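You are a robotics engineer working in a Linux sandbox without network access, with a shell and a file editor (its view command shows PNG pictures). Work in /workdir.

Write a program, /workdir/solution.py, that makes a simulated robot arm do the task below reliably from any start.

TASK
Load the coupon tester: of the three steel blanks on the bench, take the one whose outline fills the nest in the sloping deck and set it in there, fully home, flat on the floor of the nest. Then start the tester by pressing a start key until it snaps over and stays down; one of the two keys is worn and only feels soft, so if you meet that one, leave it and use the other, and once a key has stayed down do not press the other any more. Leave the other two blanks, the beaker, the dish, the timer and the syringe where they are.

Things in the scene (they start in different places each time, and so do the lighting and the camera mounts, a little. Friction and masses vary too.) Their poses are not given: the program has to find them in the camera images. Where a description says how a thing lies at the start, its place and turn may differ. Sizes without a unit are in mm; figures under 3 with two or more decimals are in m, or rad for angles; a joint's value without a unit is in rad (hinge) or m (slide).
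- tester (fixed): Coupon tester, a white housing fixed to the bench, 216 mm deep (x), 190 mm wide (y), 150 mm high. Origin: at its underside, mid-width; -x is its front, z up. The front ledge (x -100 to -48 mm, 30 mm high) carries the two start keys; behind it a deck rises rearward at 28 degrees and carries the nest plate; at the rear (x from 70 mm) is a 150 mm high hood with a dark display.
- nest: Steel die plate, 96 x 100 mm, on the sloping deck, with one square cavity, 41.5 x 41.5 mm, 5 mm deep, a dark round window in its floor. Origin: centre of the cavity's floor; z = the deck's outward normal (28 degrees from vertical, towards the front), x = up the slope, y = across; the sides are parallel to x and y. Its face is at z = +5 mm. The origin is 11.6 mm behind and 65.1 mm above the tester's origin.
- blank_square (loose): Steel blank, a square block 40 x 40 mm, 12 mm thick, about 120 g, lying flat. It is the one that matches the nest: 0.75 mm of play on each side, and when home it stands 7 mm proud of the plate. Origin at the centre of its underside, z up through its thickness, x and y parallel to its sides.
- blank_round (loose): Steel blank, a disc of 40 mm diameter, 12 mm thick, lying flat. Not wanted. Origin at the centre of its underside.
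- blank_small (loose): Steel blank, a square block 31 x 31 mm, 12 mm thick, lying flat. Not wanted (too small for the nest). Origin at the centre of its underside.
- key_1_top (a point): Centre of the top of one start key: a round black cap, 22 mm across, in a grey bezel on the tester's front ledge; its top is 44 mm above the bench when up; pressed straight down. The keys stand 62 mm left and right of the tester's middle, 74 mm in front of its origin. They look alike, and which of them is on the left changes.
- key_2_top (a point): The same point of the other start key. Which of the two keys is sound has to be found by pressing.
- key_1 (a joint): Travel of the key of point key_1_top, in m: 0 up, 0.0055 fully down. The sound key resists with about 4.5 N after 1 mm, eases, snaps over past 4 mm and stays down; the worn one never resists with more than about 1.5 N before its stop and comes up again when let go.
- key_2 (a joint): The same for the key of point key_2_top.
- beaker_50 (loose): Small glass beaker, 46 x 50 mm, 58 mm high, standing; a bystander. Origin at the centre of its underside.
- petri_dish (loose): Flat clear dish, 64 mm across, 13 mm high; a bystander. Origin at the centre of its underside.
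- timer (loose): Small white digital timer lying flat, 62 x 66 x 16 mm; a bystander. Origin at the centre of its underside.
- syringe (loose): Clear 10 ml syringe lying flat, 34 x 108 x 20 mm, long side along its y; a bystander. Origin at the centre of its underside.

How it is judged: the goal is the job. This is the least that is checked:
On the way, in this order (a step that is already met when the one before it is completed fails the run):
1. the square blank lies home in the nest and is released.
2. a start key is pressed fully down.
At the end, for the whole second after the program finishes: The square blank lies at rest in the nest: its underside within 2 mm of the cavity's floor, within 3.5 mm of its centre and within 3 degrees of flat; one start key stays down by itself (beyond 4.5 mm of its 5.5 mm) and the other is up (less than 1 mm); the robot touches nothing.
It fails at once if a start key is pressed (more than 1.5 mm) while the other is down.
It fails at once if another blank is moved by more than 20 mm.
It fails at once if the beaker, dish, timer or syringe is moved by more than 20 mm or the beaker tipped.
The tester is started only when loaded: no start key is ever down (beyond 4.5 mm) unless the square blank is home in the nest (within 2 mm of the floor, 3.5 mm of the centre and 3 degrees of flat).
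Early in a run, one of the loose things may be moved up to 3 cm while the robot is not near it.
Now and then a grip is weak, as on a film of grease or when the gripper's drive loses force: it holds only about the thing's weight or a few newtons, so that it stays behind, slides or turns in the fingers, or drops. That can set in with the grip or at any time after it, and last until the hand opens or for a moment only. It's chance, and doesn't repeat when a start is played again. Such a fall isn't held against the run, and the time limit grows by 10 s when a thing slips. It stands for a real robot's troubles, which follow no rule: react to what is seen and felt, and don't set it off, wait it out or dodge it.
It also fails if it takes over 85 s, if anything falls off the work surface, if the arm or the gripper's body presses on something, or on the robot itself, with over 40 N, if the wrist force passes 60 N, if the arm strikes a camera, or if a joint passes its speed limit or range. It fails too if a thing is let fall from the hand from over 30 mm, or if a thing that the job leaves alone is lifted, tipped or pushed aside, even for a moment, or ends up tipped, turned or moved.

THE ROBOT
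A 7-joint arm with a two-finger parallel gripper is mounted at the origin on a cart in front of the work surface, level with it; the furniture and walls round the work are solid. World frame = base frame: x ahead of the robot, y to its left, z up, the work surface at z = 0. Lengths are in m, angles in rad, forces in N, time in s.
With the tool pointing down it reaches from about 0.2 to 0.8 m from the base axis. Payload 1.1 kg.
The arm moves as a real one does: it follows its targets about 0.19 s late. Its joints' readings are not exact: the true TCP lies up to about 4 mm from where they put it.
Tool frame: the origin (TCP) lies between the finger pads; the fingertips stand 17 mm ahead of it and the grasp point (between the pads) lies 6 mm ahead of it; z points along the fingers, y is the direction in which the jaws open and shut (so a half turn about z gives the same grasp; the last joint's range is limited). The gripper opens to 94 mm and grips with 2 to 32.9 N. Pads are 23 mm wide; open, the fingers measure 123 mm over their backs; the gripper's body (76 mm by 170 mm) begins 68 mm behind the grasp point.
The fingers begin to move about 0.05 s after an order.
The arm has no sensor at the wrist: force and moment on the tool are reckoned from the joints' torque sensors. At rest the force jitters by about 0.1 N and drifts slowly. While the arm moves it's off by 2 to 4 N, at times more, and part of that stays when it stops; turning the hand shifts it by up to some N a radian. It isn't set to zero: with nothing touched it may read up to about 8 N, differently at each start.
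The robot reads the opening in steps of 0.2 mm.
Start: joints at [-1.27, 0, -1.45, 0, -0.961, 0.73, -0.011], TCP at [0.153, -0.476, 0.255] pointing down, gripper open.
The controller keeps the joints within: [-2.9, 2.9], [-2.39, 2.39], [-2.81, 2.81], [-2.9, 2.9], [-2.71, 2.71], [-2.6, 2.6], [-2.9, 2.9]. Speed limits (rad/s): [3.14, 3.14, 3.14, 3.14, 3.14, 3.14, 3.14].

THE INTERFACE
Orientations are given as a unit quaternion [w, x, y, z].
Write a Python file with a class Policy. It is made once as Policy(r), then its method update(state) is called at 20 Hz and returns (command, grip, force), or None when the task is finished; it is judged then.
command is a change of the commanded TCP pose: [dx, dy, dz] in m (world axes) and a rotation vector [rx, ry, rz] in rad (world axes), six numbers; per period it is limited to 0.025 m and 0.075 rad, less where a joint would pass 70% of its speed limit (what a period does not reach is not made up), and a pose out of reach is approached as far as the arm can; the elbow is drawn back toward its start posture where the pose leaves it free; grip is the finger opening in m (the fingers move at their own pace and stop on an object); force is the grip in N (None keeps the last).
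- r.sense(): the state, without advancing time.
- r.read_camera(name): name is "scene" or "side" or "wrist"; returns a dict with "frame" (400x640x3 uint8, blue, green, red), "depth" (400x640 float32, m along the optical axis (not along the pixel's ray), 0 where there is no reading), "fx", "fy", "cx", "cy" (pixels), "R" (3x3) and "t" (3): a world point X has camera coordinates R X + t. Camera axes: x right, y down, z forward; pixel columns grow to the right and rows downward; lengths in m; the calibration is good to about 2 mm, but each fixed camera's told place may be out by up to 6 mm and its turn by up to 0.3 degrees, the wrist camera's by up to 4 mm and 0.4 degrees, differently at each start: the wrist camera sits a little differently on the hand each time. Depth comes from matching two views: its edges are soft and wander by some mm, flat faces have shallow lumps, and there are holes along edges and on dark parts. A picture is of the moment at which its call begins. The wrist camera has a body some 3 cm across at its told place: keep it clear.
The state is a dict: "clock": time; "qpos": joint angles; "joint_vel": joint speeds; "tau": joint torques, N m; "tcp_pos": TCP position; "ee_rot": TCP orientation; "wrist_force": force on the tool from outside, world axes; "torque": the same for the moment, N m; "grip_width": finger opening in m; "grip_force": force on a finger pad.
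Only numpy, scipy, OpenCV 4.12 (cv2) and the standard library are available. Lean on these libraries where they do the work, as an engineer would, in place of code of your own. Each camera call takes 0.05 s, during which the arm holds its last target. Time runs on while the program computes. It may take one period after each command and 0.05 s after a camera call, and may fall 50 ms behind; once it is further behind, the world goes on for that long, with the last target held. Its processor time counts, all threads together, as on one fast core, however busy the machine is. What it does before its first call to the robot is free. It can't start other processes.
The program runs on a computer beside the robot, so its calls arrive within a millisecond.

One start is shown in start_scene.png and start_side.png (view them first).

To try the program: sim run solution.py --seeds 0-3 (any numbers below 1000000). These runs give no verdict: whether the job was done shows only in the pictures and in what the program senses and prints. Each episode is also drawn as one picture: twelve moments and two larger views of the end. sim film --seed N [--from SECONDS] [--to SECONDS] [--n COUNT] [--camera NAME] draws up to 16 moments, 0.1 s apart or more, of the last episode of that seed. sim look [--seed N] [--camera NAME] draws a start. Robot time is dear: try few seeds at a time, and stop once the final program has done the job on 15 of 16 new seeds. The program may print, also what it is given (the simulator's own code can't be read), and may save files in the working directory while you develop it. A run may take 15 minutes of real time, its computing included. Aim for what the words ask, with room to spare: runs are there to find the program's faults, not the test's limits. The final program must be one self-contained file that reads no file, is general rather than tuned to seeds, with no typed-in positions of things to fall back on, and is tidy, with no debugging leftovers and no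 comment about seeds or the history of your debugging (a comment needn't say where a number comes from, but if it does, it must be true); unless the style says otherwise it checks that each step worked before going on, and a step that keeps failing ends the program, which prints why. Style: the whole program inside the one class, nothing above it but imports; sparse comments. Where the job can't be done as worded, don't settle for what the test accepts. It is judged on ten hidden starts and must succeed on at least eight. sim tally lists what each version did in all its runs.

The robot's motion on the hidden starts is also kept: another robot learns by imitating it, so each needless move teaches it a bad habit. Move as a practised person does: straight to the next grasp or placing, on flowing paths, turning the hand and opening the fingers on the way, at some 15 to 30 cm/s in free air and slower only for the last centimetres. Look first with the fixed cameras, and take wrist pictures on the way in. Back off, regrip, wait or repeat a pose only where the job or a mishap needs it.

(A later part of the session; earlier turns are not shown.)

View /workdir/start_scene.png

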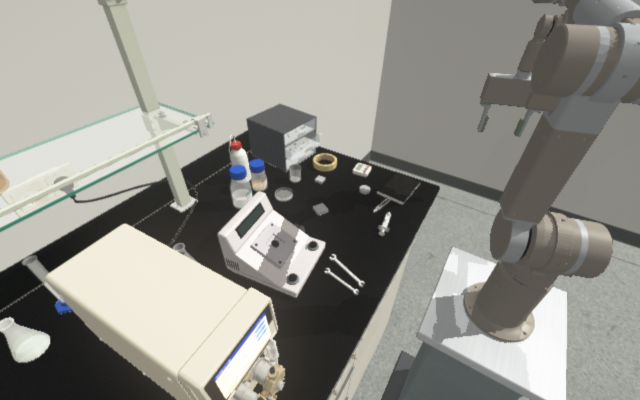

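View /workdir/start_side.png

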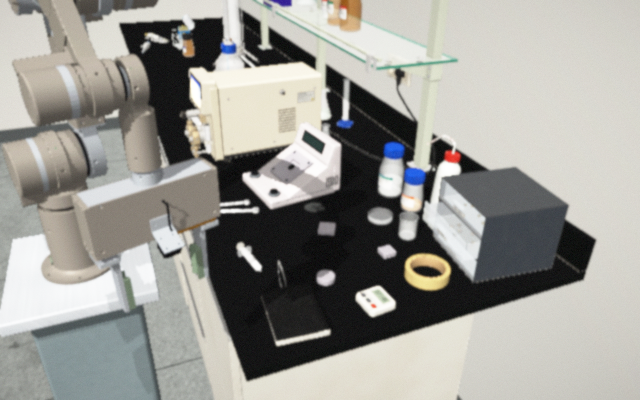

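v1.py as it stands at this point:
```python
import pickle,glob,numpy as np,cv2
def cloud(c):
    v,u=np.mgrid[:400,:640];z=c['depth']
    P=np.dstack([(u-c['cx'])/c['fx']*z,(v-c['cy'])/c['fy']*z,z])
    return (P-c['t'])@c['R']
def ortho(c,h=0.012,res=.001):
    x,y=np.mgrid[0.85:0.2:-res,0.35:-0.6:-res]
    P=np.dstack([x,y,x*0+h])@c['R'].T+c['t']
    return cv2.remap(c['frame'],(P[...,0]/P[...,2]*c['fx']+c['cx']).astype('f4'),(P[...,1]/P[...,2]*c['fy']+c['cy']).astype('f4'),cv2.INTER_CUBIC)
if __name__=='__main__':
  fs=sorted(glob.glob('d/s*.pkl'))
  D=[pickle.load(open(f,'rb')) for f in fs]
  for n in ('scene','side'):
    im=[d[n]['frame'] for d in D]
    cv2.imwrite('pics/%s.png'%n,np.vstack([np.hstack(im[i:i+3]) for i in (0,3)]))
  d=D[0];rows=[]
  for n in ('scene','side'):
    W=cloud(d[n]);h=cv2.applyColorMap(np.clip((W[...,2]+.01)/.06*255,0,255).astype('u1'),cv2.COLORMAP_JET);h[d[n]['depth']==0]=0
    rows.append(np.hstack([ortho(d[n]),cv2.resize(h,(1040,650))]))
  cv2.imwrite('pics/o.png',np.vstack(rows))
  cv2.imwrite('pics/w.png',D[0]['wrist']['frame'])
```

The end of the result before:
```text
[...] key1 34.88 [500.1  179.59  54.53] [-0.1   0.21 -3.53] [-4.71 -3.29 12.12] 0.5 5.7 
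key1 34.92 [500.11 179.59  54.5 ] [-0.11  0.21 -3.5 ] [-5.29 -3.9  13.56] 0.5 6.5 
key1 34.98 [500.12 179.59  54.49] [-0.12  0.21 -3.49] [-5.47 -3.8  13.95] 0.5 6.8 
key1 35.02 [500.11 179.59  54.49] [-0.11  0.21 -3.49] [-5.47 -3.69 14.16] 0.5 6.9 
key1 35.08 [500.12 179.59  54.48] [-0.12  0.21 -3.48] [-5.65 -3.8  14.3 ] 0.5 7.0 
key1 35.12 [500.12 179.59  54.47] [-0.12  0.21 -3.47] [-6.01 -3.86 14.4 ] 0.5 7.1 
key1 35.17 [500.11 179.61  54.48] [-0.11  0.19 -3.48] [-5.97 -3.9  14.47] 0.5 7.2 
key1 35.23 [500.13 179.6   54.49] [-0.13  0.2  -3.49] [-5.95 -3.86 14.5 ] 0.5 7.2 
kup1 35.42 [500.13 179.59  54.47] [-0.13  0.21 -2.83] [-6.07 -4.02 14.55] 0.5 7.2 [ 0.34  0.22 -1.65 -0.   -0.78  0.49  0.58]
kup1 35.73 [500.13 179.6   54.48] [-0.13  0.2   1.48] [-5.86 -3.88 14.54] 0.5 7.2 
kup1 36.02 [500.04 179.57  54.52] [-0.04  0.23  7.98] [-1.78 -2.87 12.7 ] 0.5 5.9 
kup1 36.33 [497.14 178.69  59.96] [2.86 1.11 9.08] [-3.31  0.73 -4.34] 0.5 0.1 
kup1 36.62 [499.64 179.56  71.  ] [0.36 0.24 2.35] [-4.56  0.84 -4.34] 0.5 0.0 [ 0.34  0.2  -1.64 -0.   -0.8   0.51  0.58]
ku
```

```bash
cd /workdir; cat > v5.py <<'E'
from v1 import *
from scipy.spatial.transform import Rotation as Ro
log,pics=pickle.load(open('d/ex1.pkl','rb'))
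rows=[]
for i in (11,16,20,22):
    t,c,st=pics[i];R=Ro.from_quat(st['ee_rot'],scalar_first=True).as_matrix();T=(cloud(c)-st['tcp_pos'])@R
    sl=np.s_[130:300,170:380]
    f=cv2.resize(c['frame'][sl],None,fx=3,fy=3,interpolation=cv2.INTER_CUBIC)
    z=T[...,2]
    def cm(lo,hi):
        h=cv2.applyColorMap(np.clip((z-lo)/(hi-lo)*255,0,255).astype('u1'),cv2.COLORMAP_JET);h[c['depth']==0]=0
        return cv2.resize(h[sl],None,fx=3,fy=3,interpolation=0)
    m=np.median(z[165:175,250:300])
    rows.append(np.hstack([f,cm(.005,.03),cm(m-.004,m+.008)]));print(t,m,np.median(z[228:255,255:305]),np.std(z[228:255,255:305]))
cv2.imwrite('pics/o.png',np.vstack(rows))
E
python3 v5.py
```

View /workdir/pics/o.png

```text
lift 0.1182412423235974 0.010689818830269877 0.008929527848867452
n110 0.1091539217252816 0.010704292812469408 0.007992148823474984
n60 0.058214269137619026 0.010675929448006324 0.007994890593330879
nt 0.022324234465099353 0.01064564933871421 0.008926038662595762
```

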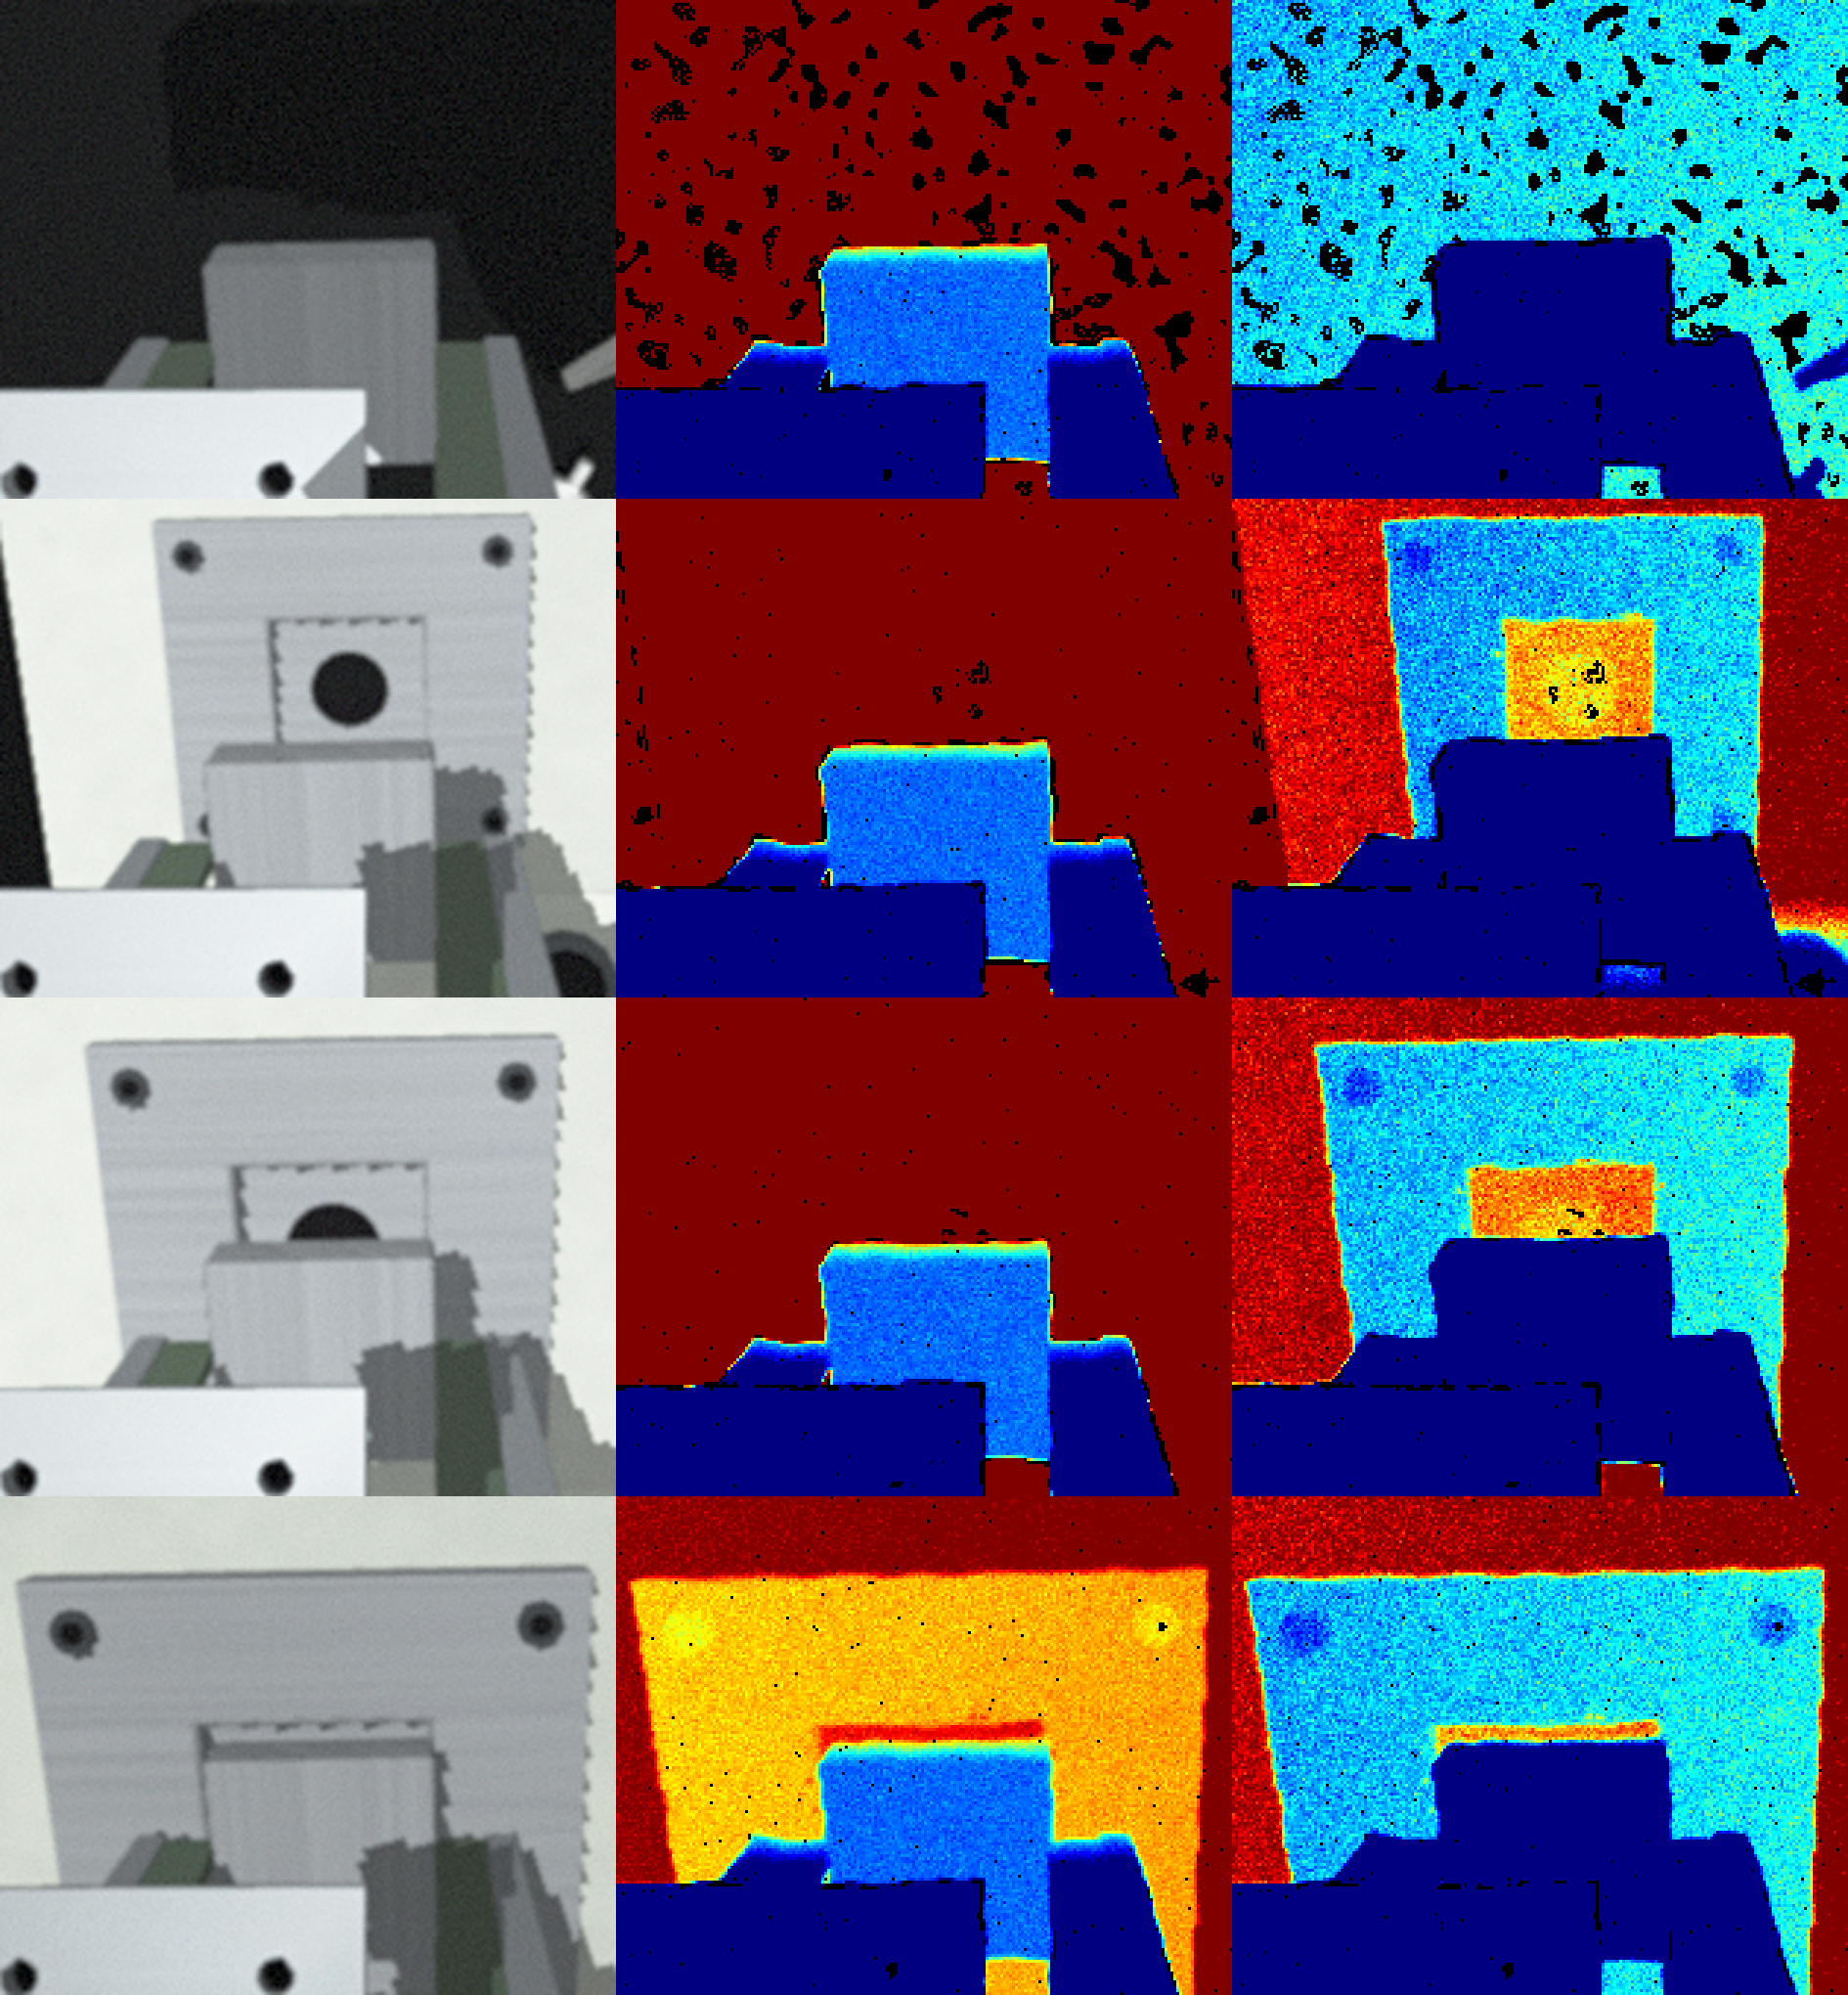

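```bash
cd /workdir; cat > c4.py <<'E'
from v1 import *
from scipy.spatial.transform import Rotation as Ro
np.set_printoptions(precision=2,suppress=True,linewidth=200)
log,pics=pickle.load(open('d/ex1.pkl','rb'))
R0=(Ro.from_euler('z',-15,degrees=True)*Ro.from_euler('y',-28,degrees=True)).as_matrix();N0=np.array([.572,.0995,.0651])
def proj(c,P):
    P=P@c['R'].T+c['t'];return np.stack([P[...,0]/P[...,2]*c['fx']+c['cx'],P[...,1]/P[...,2]*c['fy']+c['cy']],-1).astype('f4')
ims=[]
for i in (13,14,15,16,19,20,21,22,23,24,26,27,30,32,33):
    t,c,st=pics[i];R,N=R0.copy(),N0.copy()
    W=cloud(c)[c['depth']>0]
    for tol in(.004,.0015,.001):
        T=(W-N)@R;k=(abs(T[:,:2]).max(1)<.044)&(abs(T[:,:2]).max(1)>.027)&(abs(T[:,2]-.005)<tol)
        q=np.linalg.lstsq(np.c_[T[k,:2],np.ones(k.sum())],T[k,2]-.005,rcond=None)[0]
        N=N+R[:,2]*q[2];R=R@Ro.from_rotvec([q[1],-q[0],0]).as_matrix()
    x,y=np.mgrid[.06:-.06:-.00025,.06:-.06:-.00025];g=c['frame'].mean(2).astype('f4');out=[]
    for z,cs,r in((.006,[(.039,.041),(.039,-.041),(-.039,.041),(-.039,-.041)],.008),(.0003,[(0,0)],.017)):
        im=cv2.remap(g,proj(c,np.dstack([x,y,x*0+z])@R.T+N),None,cv2.INTER_LINEAR)
        if z>.005: ims.append(im)
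        for a,b in cs:
            for it in range(3):
                k=np.hypot(x-a,y-b)<r;lo,hi=np.percentile(im[k],[3,70]);m=k&(im<lo+(hi-lo)*(.5 if z<.005 else .2))
                if m.sum()>0:a,b=x[m].mean(),y[m].mean()
            out.append(np.r_[a,b,np.sqrt(m.sum()/np.pi)*.00025]*1000)
    o=np.array(out);mid=(o[0]+o[1])/2;d=o[0]-o[1]
    w=lambda p,z:(N+R@[p[0]/1e3,p[1]/1e3,z]-N0)@R0*1000
    print(t,'tilt',np.degrees(Ro.from_matrix(R0.T@R).as_rotvec())[:2],'mid',w(mid,.005),'sep %.2f yaw %.2f'%(np.hypot(*d[:2]),np.degrees(np.arctan2(-d[0],d[1]))),'win',w(o[4],0),'r%.2f'%o[4,2],'rel',mid[:2]-o[4,:2],'low',o[2:4,:2].ravel()-np.tile(o[4,:2],2))
cv2.imwrite('pics/o.png',np.vstack([np.hstack(ims[i:i+4]) for i in (0,4,8)]))
E
python3 c4.py
```

View /workdir/pics/o.png

```text
ton_mv tilt [ 0.87 -0.29] mid [42.23 -0.05  4.82] sep 82.20 yaw 4.54 win [ 5.46 -0.9  -0.37] r10.95 rel [36.8   0.93] low [-39.68  39.02 -37.46 -42.8 ]
ton_mv tilt [ 1.14 -0.33] mid [44.76  1.05  4.71] sep 81.88 yaw 1.48 win [ 5.78  0.1  -0.54] r10.79 rel [39.    1.05] low [-39.88  39.51 -51.72 -35.85]
ton_mv tilt [ 1.07 -0.15] mid [44.77  1.92  4.34] sep 81.99 yaw 1.63 win [ 5.81  0.91 -0.78] r10.67 rel [38.97  1.11] low [-39.93  39.73 -37.55 -42.02]
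n110 tilt [ 1.13 -0.2 ] mid [44.75  2.02  4.29] sep 81.96 yaw 1.71 win [ 5.82  1.01 -0.87] r10.67 rel [38.95  1.11] low [-54.29  42.33 -37.72 -41.6 ]
n80 tilt [ 1.11 -0.29] mid [44.52  1.79  4.19] sep 81.93 yaw 1.69 win [ 7.54  0.85 -1.02] r9.53 rel [37.    1.04] low [-40.97  35.28 -48.   -33.56]
n60 tilt [ 1.11 -0.2 ] mid [44.36  1.75  4.12] sep 82.05 yaw 1.69 win [11.11  0.74 -1.02] r6.69 rel [33.27  1.11] low [-45.96  54.33 -51.62 -33.83]
n40 tilt [ 1.14 -0.26] mid [44.21  1.63  4.08] sep 82.05 yaw 1.66 win [13.88 -0.38 -1.1 ] r7.76 rel [30.35  2.12] low [-62.66  54.21 -52.64 -30.49]
nt tilt [ 1.12 -0.17] mid [44.07  1.49  3.95] sep 82.08 yaw 1.67 win [-11.07 -27.22  -1.78] r9.34 rel [55.16 28.82] low [-38.35  81.51 -33.66  -1.46]
rel tilt [ 1.15 -0.25] mid [44.07  1.47  3.98] sep 82.12 yaw 1.70 win [ 4.59 -0.59 -1.24] r11.24 rel [39.51  2.16] low [-54.64  54.34 -44.64 -36.96]
after tilt [ 1.09 -0.24] mid [44.41  1.83  4.17] sep 82.07 yaw 1.68 win [ 5.48  0.75 -1.02] r10.75 rel [38.95  1.17] low [-37.11  39.47 -37.79 -42.21]
k60 tilt [ 1.08 -0.26] mid [44.57 -0.01  4.27] sep 81.97 yaw 2.01 win [ 6.65 -0.69 -0.91] r10.92 rel [37.95  0.78] low [-40.    40.02 -38.09 -41.96]
k27 tilt [ 1.04 -0.28] mid [40.05 -0.09  4.25] sep 82.02 yaw 1.50 win [ 6.46 -0.74 -0.93] r10.96 rel [33.62  0.74] low [-40.09  40.07 -38.05 -41.95]
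k60b tilt [ 1.1  -0.24] mid [46.03 -0.03  4.26] sep 82.08 yaw 0.58 win [ 6.62 -0.7  -0.91] r10.91 rel [39.43  0.77] low [-40.    39.87 -38.04 -42.02]
k60 tilt [ 1.13 -0.26] mid [44.3  -0.05  3.23] sep 82.13 yaw 1.92 win [ 6.75  0.09 -1.94] r10.89 rel [37.57 -0.04] low [-40.01  39.95 -38.08 -42.02]
k27 tilt [ 1.15 -0.32] mid [40.11 -0.1   3.23] sep 82.02 yaw 1.59 win [ 6.6  -0.07 -1.95] r10.92 rel [33.54  0.07] low [-40.2   40.08 -38.18 -42.  ]
[ WARN:0@5.618] global loadsave.cpp:1063 imwrite_ Unsupported depth image for selected encoder is fallbacked to CV_8U.
```

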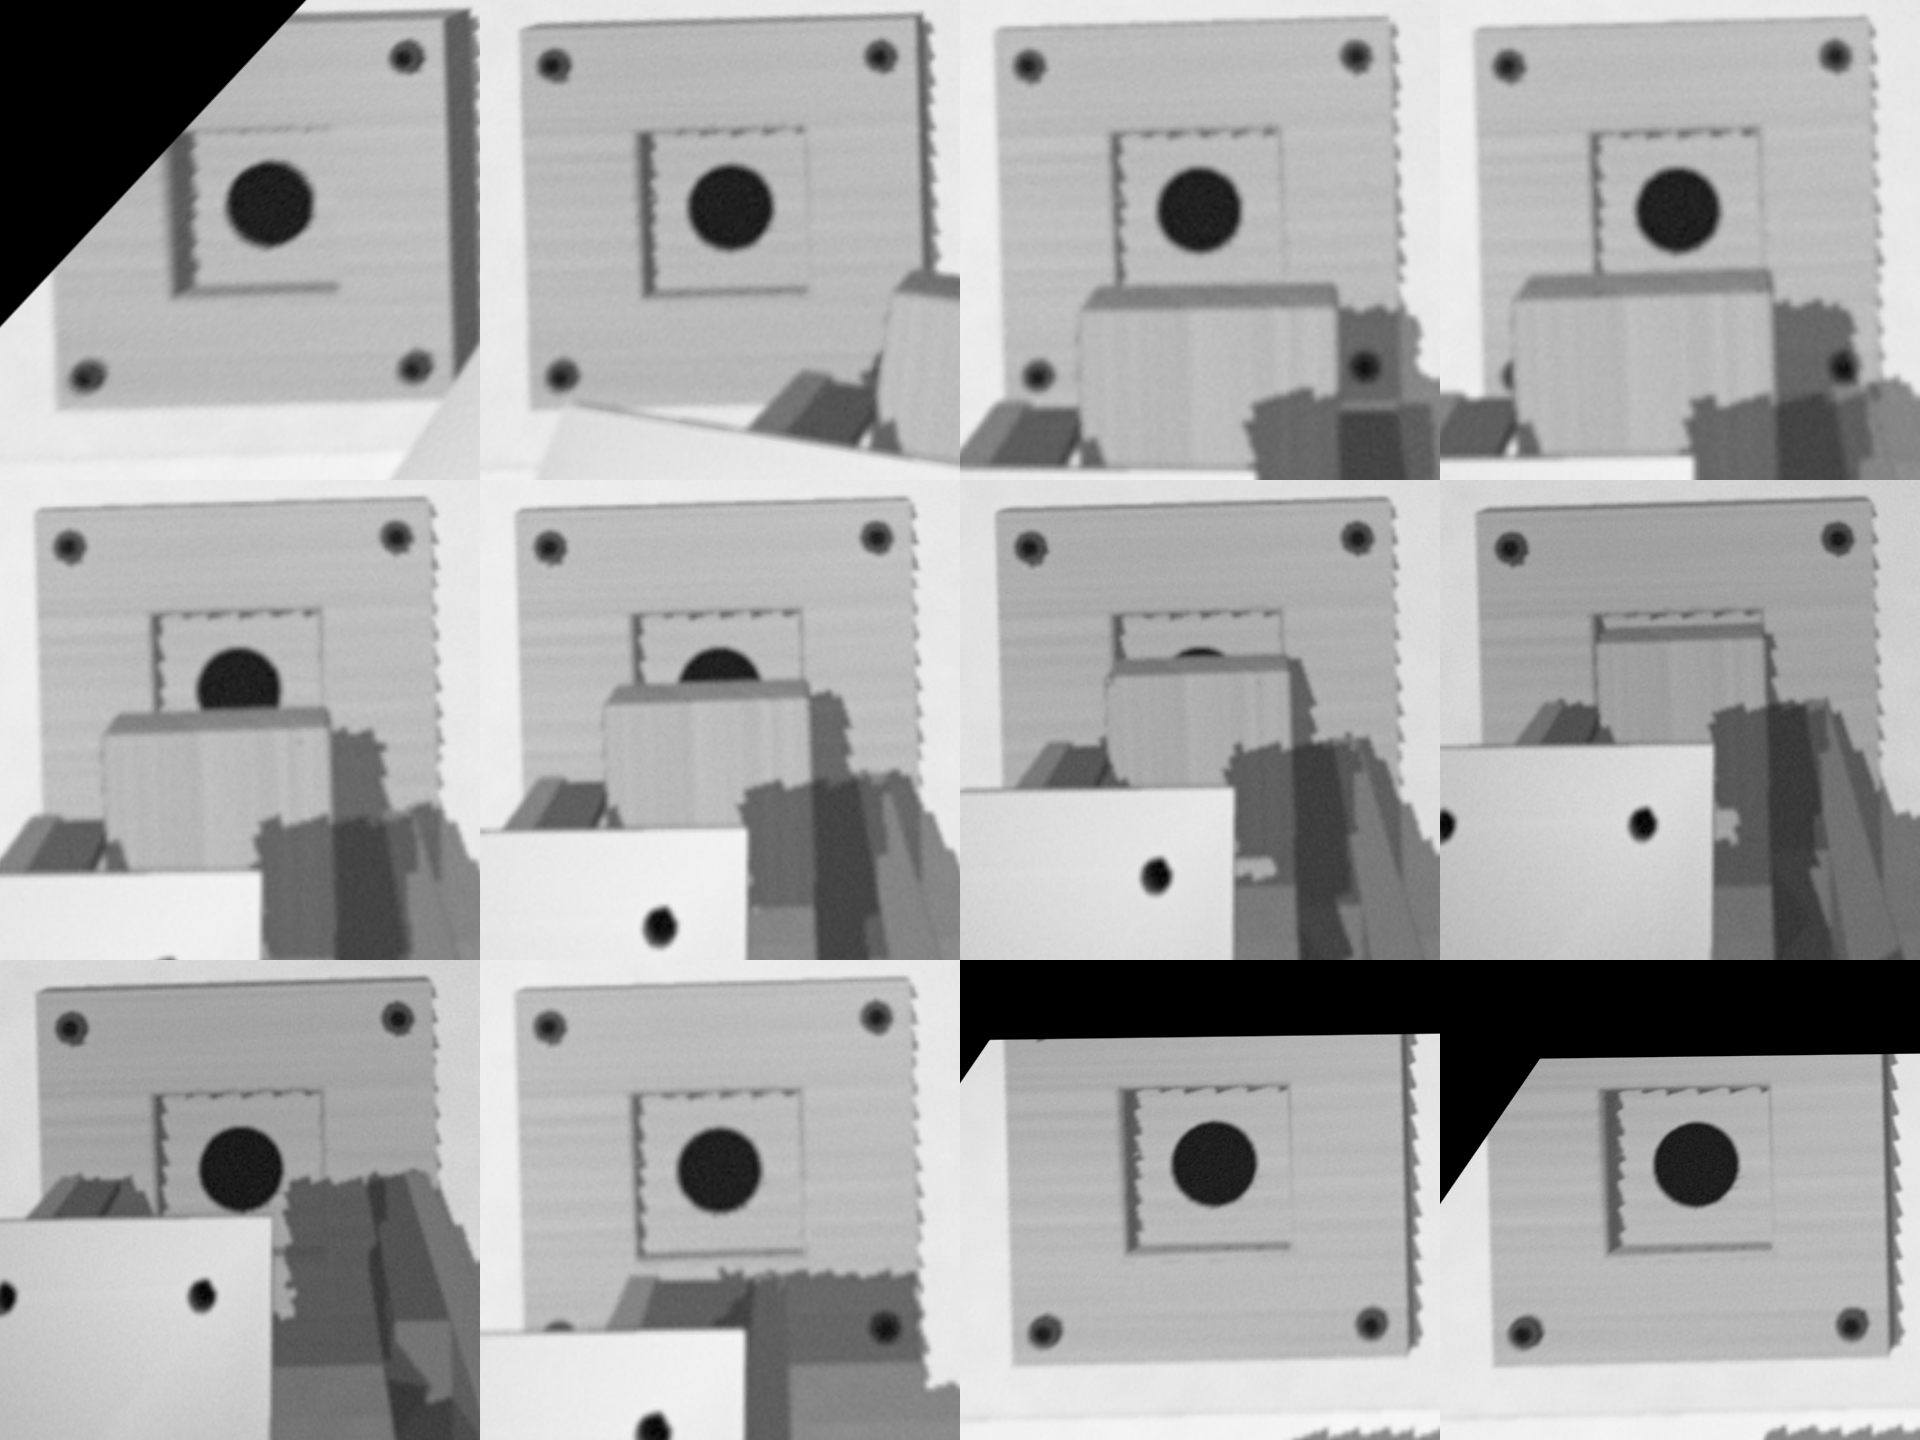

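```bash
cd /workdir; cat > c5.py <<'E'
from v1 import *
import time
from scipy.spatial.transform import Rotation as Ro
np.set_printoptions(precision=2,suppress=True,linewidth=200)
log,pics=pickle.load(open('d/ex1.pkl','rb'))
def camp(c):
    v,u=np.mgrid[:400,:640];z=c['depth'];return np.dstack([(u-c['cx'])/c['fx']*z,(v-c['cy'])/c['fy']*z,z])
def plate(c):
    z=c['depth'];m=((z>.03)&(z<.068)).astype('u1');m[345:]=0
    m=cv2.morphologyEx(m,cv2.MORPH_OPEN,np.ones((3,3)))
    _,L,s,_=cv2.connectedComponentsWithStats(m);P=camp(c)[L==1+np.argmax(s[1:,4])]
    top=np.percentile(P[:,1],1);P=P[P[:,1]<top+.010]
    return np.array([np.percentile(P[:,0],[1,99]).mean(),top,np.median(P[:,2])]),np.ptp(np.percentile(P[:,0],[1,99]))
A=[]
for d in [pickle.load(open(f,'rb')) for f in sorted(glob.glob('d/s*.pkl'))]:
    p,w=plate(d['wrist']);print(p*1000,w*1000);A.append(p)
print('mean',np.mean(A,0)*1000)
for i in (0,4,8,16):print(plate(pics[i][1])[0]*1000)
def tool(i):
    t,c,st=pics[i];R=Ro.from_quat(st['ee_rot'],scalar_first=True).as_matrix();c=dict(c);c['t']=c['t']+c['R']@st['tcp_pos'];c['R']=c['R']@R;return t,c
t,c=tool(8);T=cloud(c)[c['depth']>0];k=(abs(T[:,2]-.017)<.004)&(abs(T[:,0]+.03)<.05)&(abs(T[:,1])<.1)&((abs(T[:,1])>.03)|(T[:,0]<-.035))
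print('bench at touch',np.linalg.lstsq(np.c_[T[k,:2],np.ones(k.sum())],T[k,2],rcond=None)[0]*1000)
def proj(c,P):
    P=P@c['R'].T+c['t'];return np.stack([P[...,0]/P[...,2]*c['fx']+c['cx'],P[...,1]/P[...,2]*c['fy']+c['cy']],-1).astype('f4')
for i in (9,10,11,12,13,14,15,16,19,20,21,22):
    t,c=tool(i);print(t,(-c['t']@c['R'])*1000,end=' ');T=cloud(c)[c['depth']>0];T=T[(abs(T[:,1]-.002)<.015)&(abs(T[:,0])<.04)&(abs(T[:,2]-.011)<.009)]
    k=abs(T[:,2]-np.median(T[:,2]))<.003;A=np.c_[T[:,:2],np.ones(len(T))]
    for it in range(3):
        q=np.linalg.lstsq(A[k],T[k,2],rcond=None)[0];r=A@q-T[:,2];k=abs(r)<.001;k&=T[:,0]>np.percentile(T[k,0],1)+.002
    f=(r<-.003)&(r>-.008)&(T[:,0]<0);x=np.median(T[f,0])
    print('tilt',np.degrees(q[:2]),'z %.2f xdepth %.2f'%(q[2]*1000,x*1000),end=' ')
    g=c['frame'].mean(2).astype('f4');s=np.arange(-.002,.00201,.0001);o=[]
    def edge(a,b,n):
        P=np.linspace(a,b,16)[:,None]+s[:,None]*n;P[...,2]+=P[...,:2]@q[:2]+q[2]
        I=cv2.remap(g,proj(c,P),None,cv2.INTER_CUBIC);G=abs(cv2.GaussianBlur(np.gradient(I,axis=1),(0,0),2.5)).mean(0);j=np.argmax(G)
        w=np.maximum(G-.6*G[j],0)*(abs(s-s[j])<.0008);return (w@s/w.sum()+np.dot(a,n))*1000,G[j]*5
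    for z in(0,.012):
        for y in(-.015,.004): o.append(edge([x,y,z],[x,y+.015,z],np.array([1,0,0])))
    for y in(-.018,.022): o.append(edge([x+.002,y,0],[x+.012,y,0],np.array([0,1,0])))
    print(np.array(o).T[0],np.array(o).T[1].round())
for i in (26,27,29,30,32,33,35,36):
    t,c,st=pics[i];W=cloud(c);o=[]
    Rn=Ro.from_euler('z',-13.2,degrees=True).as_matrix();N=np.array([.572,.0995,0])+Ro.from_euler('z',-15,degrees=True).apply([.0066*.883,-.0005,0])
    for y in(-.062,.062):
        T=(W-N)@Rn-[-.0856,y,0];r=np.hypot(T[...,0],T[...,1]);ok=(c['depth']>0)&(T[...,2]<.05)
        o+=[np.median(T[ok&(r<.007),2])*1000,(ok&(r<.007)).sum(),np.median(T[ok&(r>.013)&(r<.015),2])*1000,np.median(T[ok&(r>.02)&(r<.024),2])*1000]
    print(t,np.array(o))
E
python3 c5.py
```

```text
[-17.48  12.07  57.36] 26.538088471428726
[-18.7   12.3   59.43] 26.486556573601042
[-21.69  11.31  57.86] 26.648435635985862
[-18.74   9.85  56.26] 26.523272450902244
[-18.05   6.74  58.92] 26.39336515568455
[-19.07   8.29  60.88] 26.394620367881753
mean [-18.95  10.09  58.45]
[-17.46  12.05  57.36]
[-17.49  12.03  57.38]
[-17.46  12.07  57.34]
[-17.36  12.07  57.36]
bench at touch [ 3.04 -5.49 15.05]
pre [ -81.31  -19.17 -135.99] tilt [ 0.19 -0.18] z 9.23 xdepth -26.32 [-26.81 -26.11 -26.55 -25.85 -17.4   22.83] [ 3.  4. 33. 33. 38. 39.]
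gr [ -81.32  -19.16 -136.  ] tilt [ 0.   -0.53] z 10.71 xdepth -25.12 [-25.37 -25.15 -25.16 -24.82 -19.96  21.03] [ 4.  6. 33. 33.  2.  2.]
lift [ -81.31  -19.15 -136.  ] tilt [-0.12 -0.23] z 10.66 xdepth -25.17 [-25.53 -25.32 -25.11 -24.76 -19.93  20.18] [ 4.  6. 27. 28.  3.  2.]
ton_mv [ -81.32  -19.16 -136.  ] tilt [-0.16 -0.41] z 10.67 xdepth -25.14 [-25.52 -24.89 -25.11 -24.75 -17.58  20.15] [ 3.  5. 26. 27.  1.  3.]
ton_mv [ -81.32  -19.16 -136.  ] tilt [-0.06 -0.43] z 10.68 xdepth -25.11 [-25.35 -24.99 -25.12 -24.78 -17.81  20.13] [17. 32. 27. 28.  2.  3.]
ton_mv [ -81.32  -19.15 -136.  ] tilt [-0.07 -0.26] z 10.69 xdepth -25.12 [-25.37 -25.04 -24.71 -24.42 -19.91  20.16] [15. 23. 23. 38.  3.  5.]
ton_mv [ -81.32  -19.16 -136.  ] tilt [-0.1 -0.1] z 10.66 xdepth -25.18 [-25.51 -25.07 -24.89 -24.47 -19.89  22.6 ] [21. 19. 21. 20. 15. 13.]
n110 [ -81.32  -19.17 -135.99] tilt [-0.27 -0.21] z 10.64 xdepth -25.21 [-25.5  -25.06 -24.9  -24.55 -19.9   23.18] [20. 19. 20. 19. 13. 20.]
n80 [ -81.31  -19.16 -135.99] tilt [-0.03 -0.24] z 10.71 xdepth -25.14 [-25.49 -25.09 -25.03 -24.37 -19.89  20.23] [20. 19. 24. 19. 13.  1.]
n60 [ -81.32  -19.16 -135.99] tilt [-0.06 -0.46] z 10.68 xdepth -25.10 [-25.5  -25.08 -25.02 -24.52 -19.89  21.3 ] [20. 18. 23. 11. 14.  1.]
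n40 [ -81.31  -19.17 -135.98] tilt [-0.05 -0.43] z 10.71 xdepth -25.12 [-25.46 -25.07 -24.89 -24.75 -19.89  23.89] [19. 16. 17. 11. 13.  1.]
nt [ -81.31  -19.17 -135.99] tilt [-0.27 -0.05] z 10.58 xdepth -25.04 [-25.5  -25.06 -24.77 -24.4  -19.9   20.13] [18. 18. 19. 19. 11.  8.]
k60 [ 45.57 278.    37.65  31.64  46.19 322.    38.    32.17]
k27 [ 45.63 299.    37.6   31.66  46.06 384.    38.15  32.18]
k30 [ 40.11 342.    37.59  31.57  46.16 396.    38.13  32.2 ]
k60b [ 40.16 313.    37.57  31.62  46.28 311.    38.12  32.14]
k60 [ 39.16 269.    36.72  30.68  45.49 316.    37.54  31.46]
k27 [ 39.12 334.    36.45  30.58  45.44 368.    37.48  31.47]
k30 [ 39.15 323.    36.46  30.63  45.4  424.    37.52  31.47]
k60b [ 39.22 212.    36.55  30.63  45.44 244.    37.45  31.46]
```

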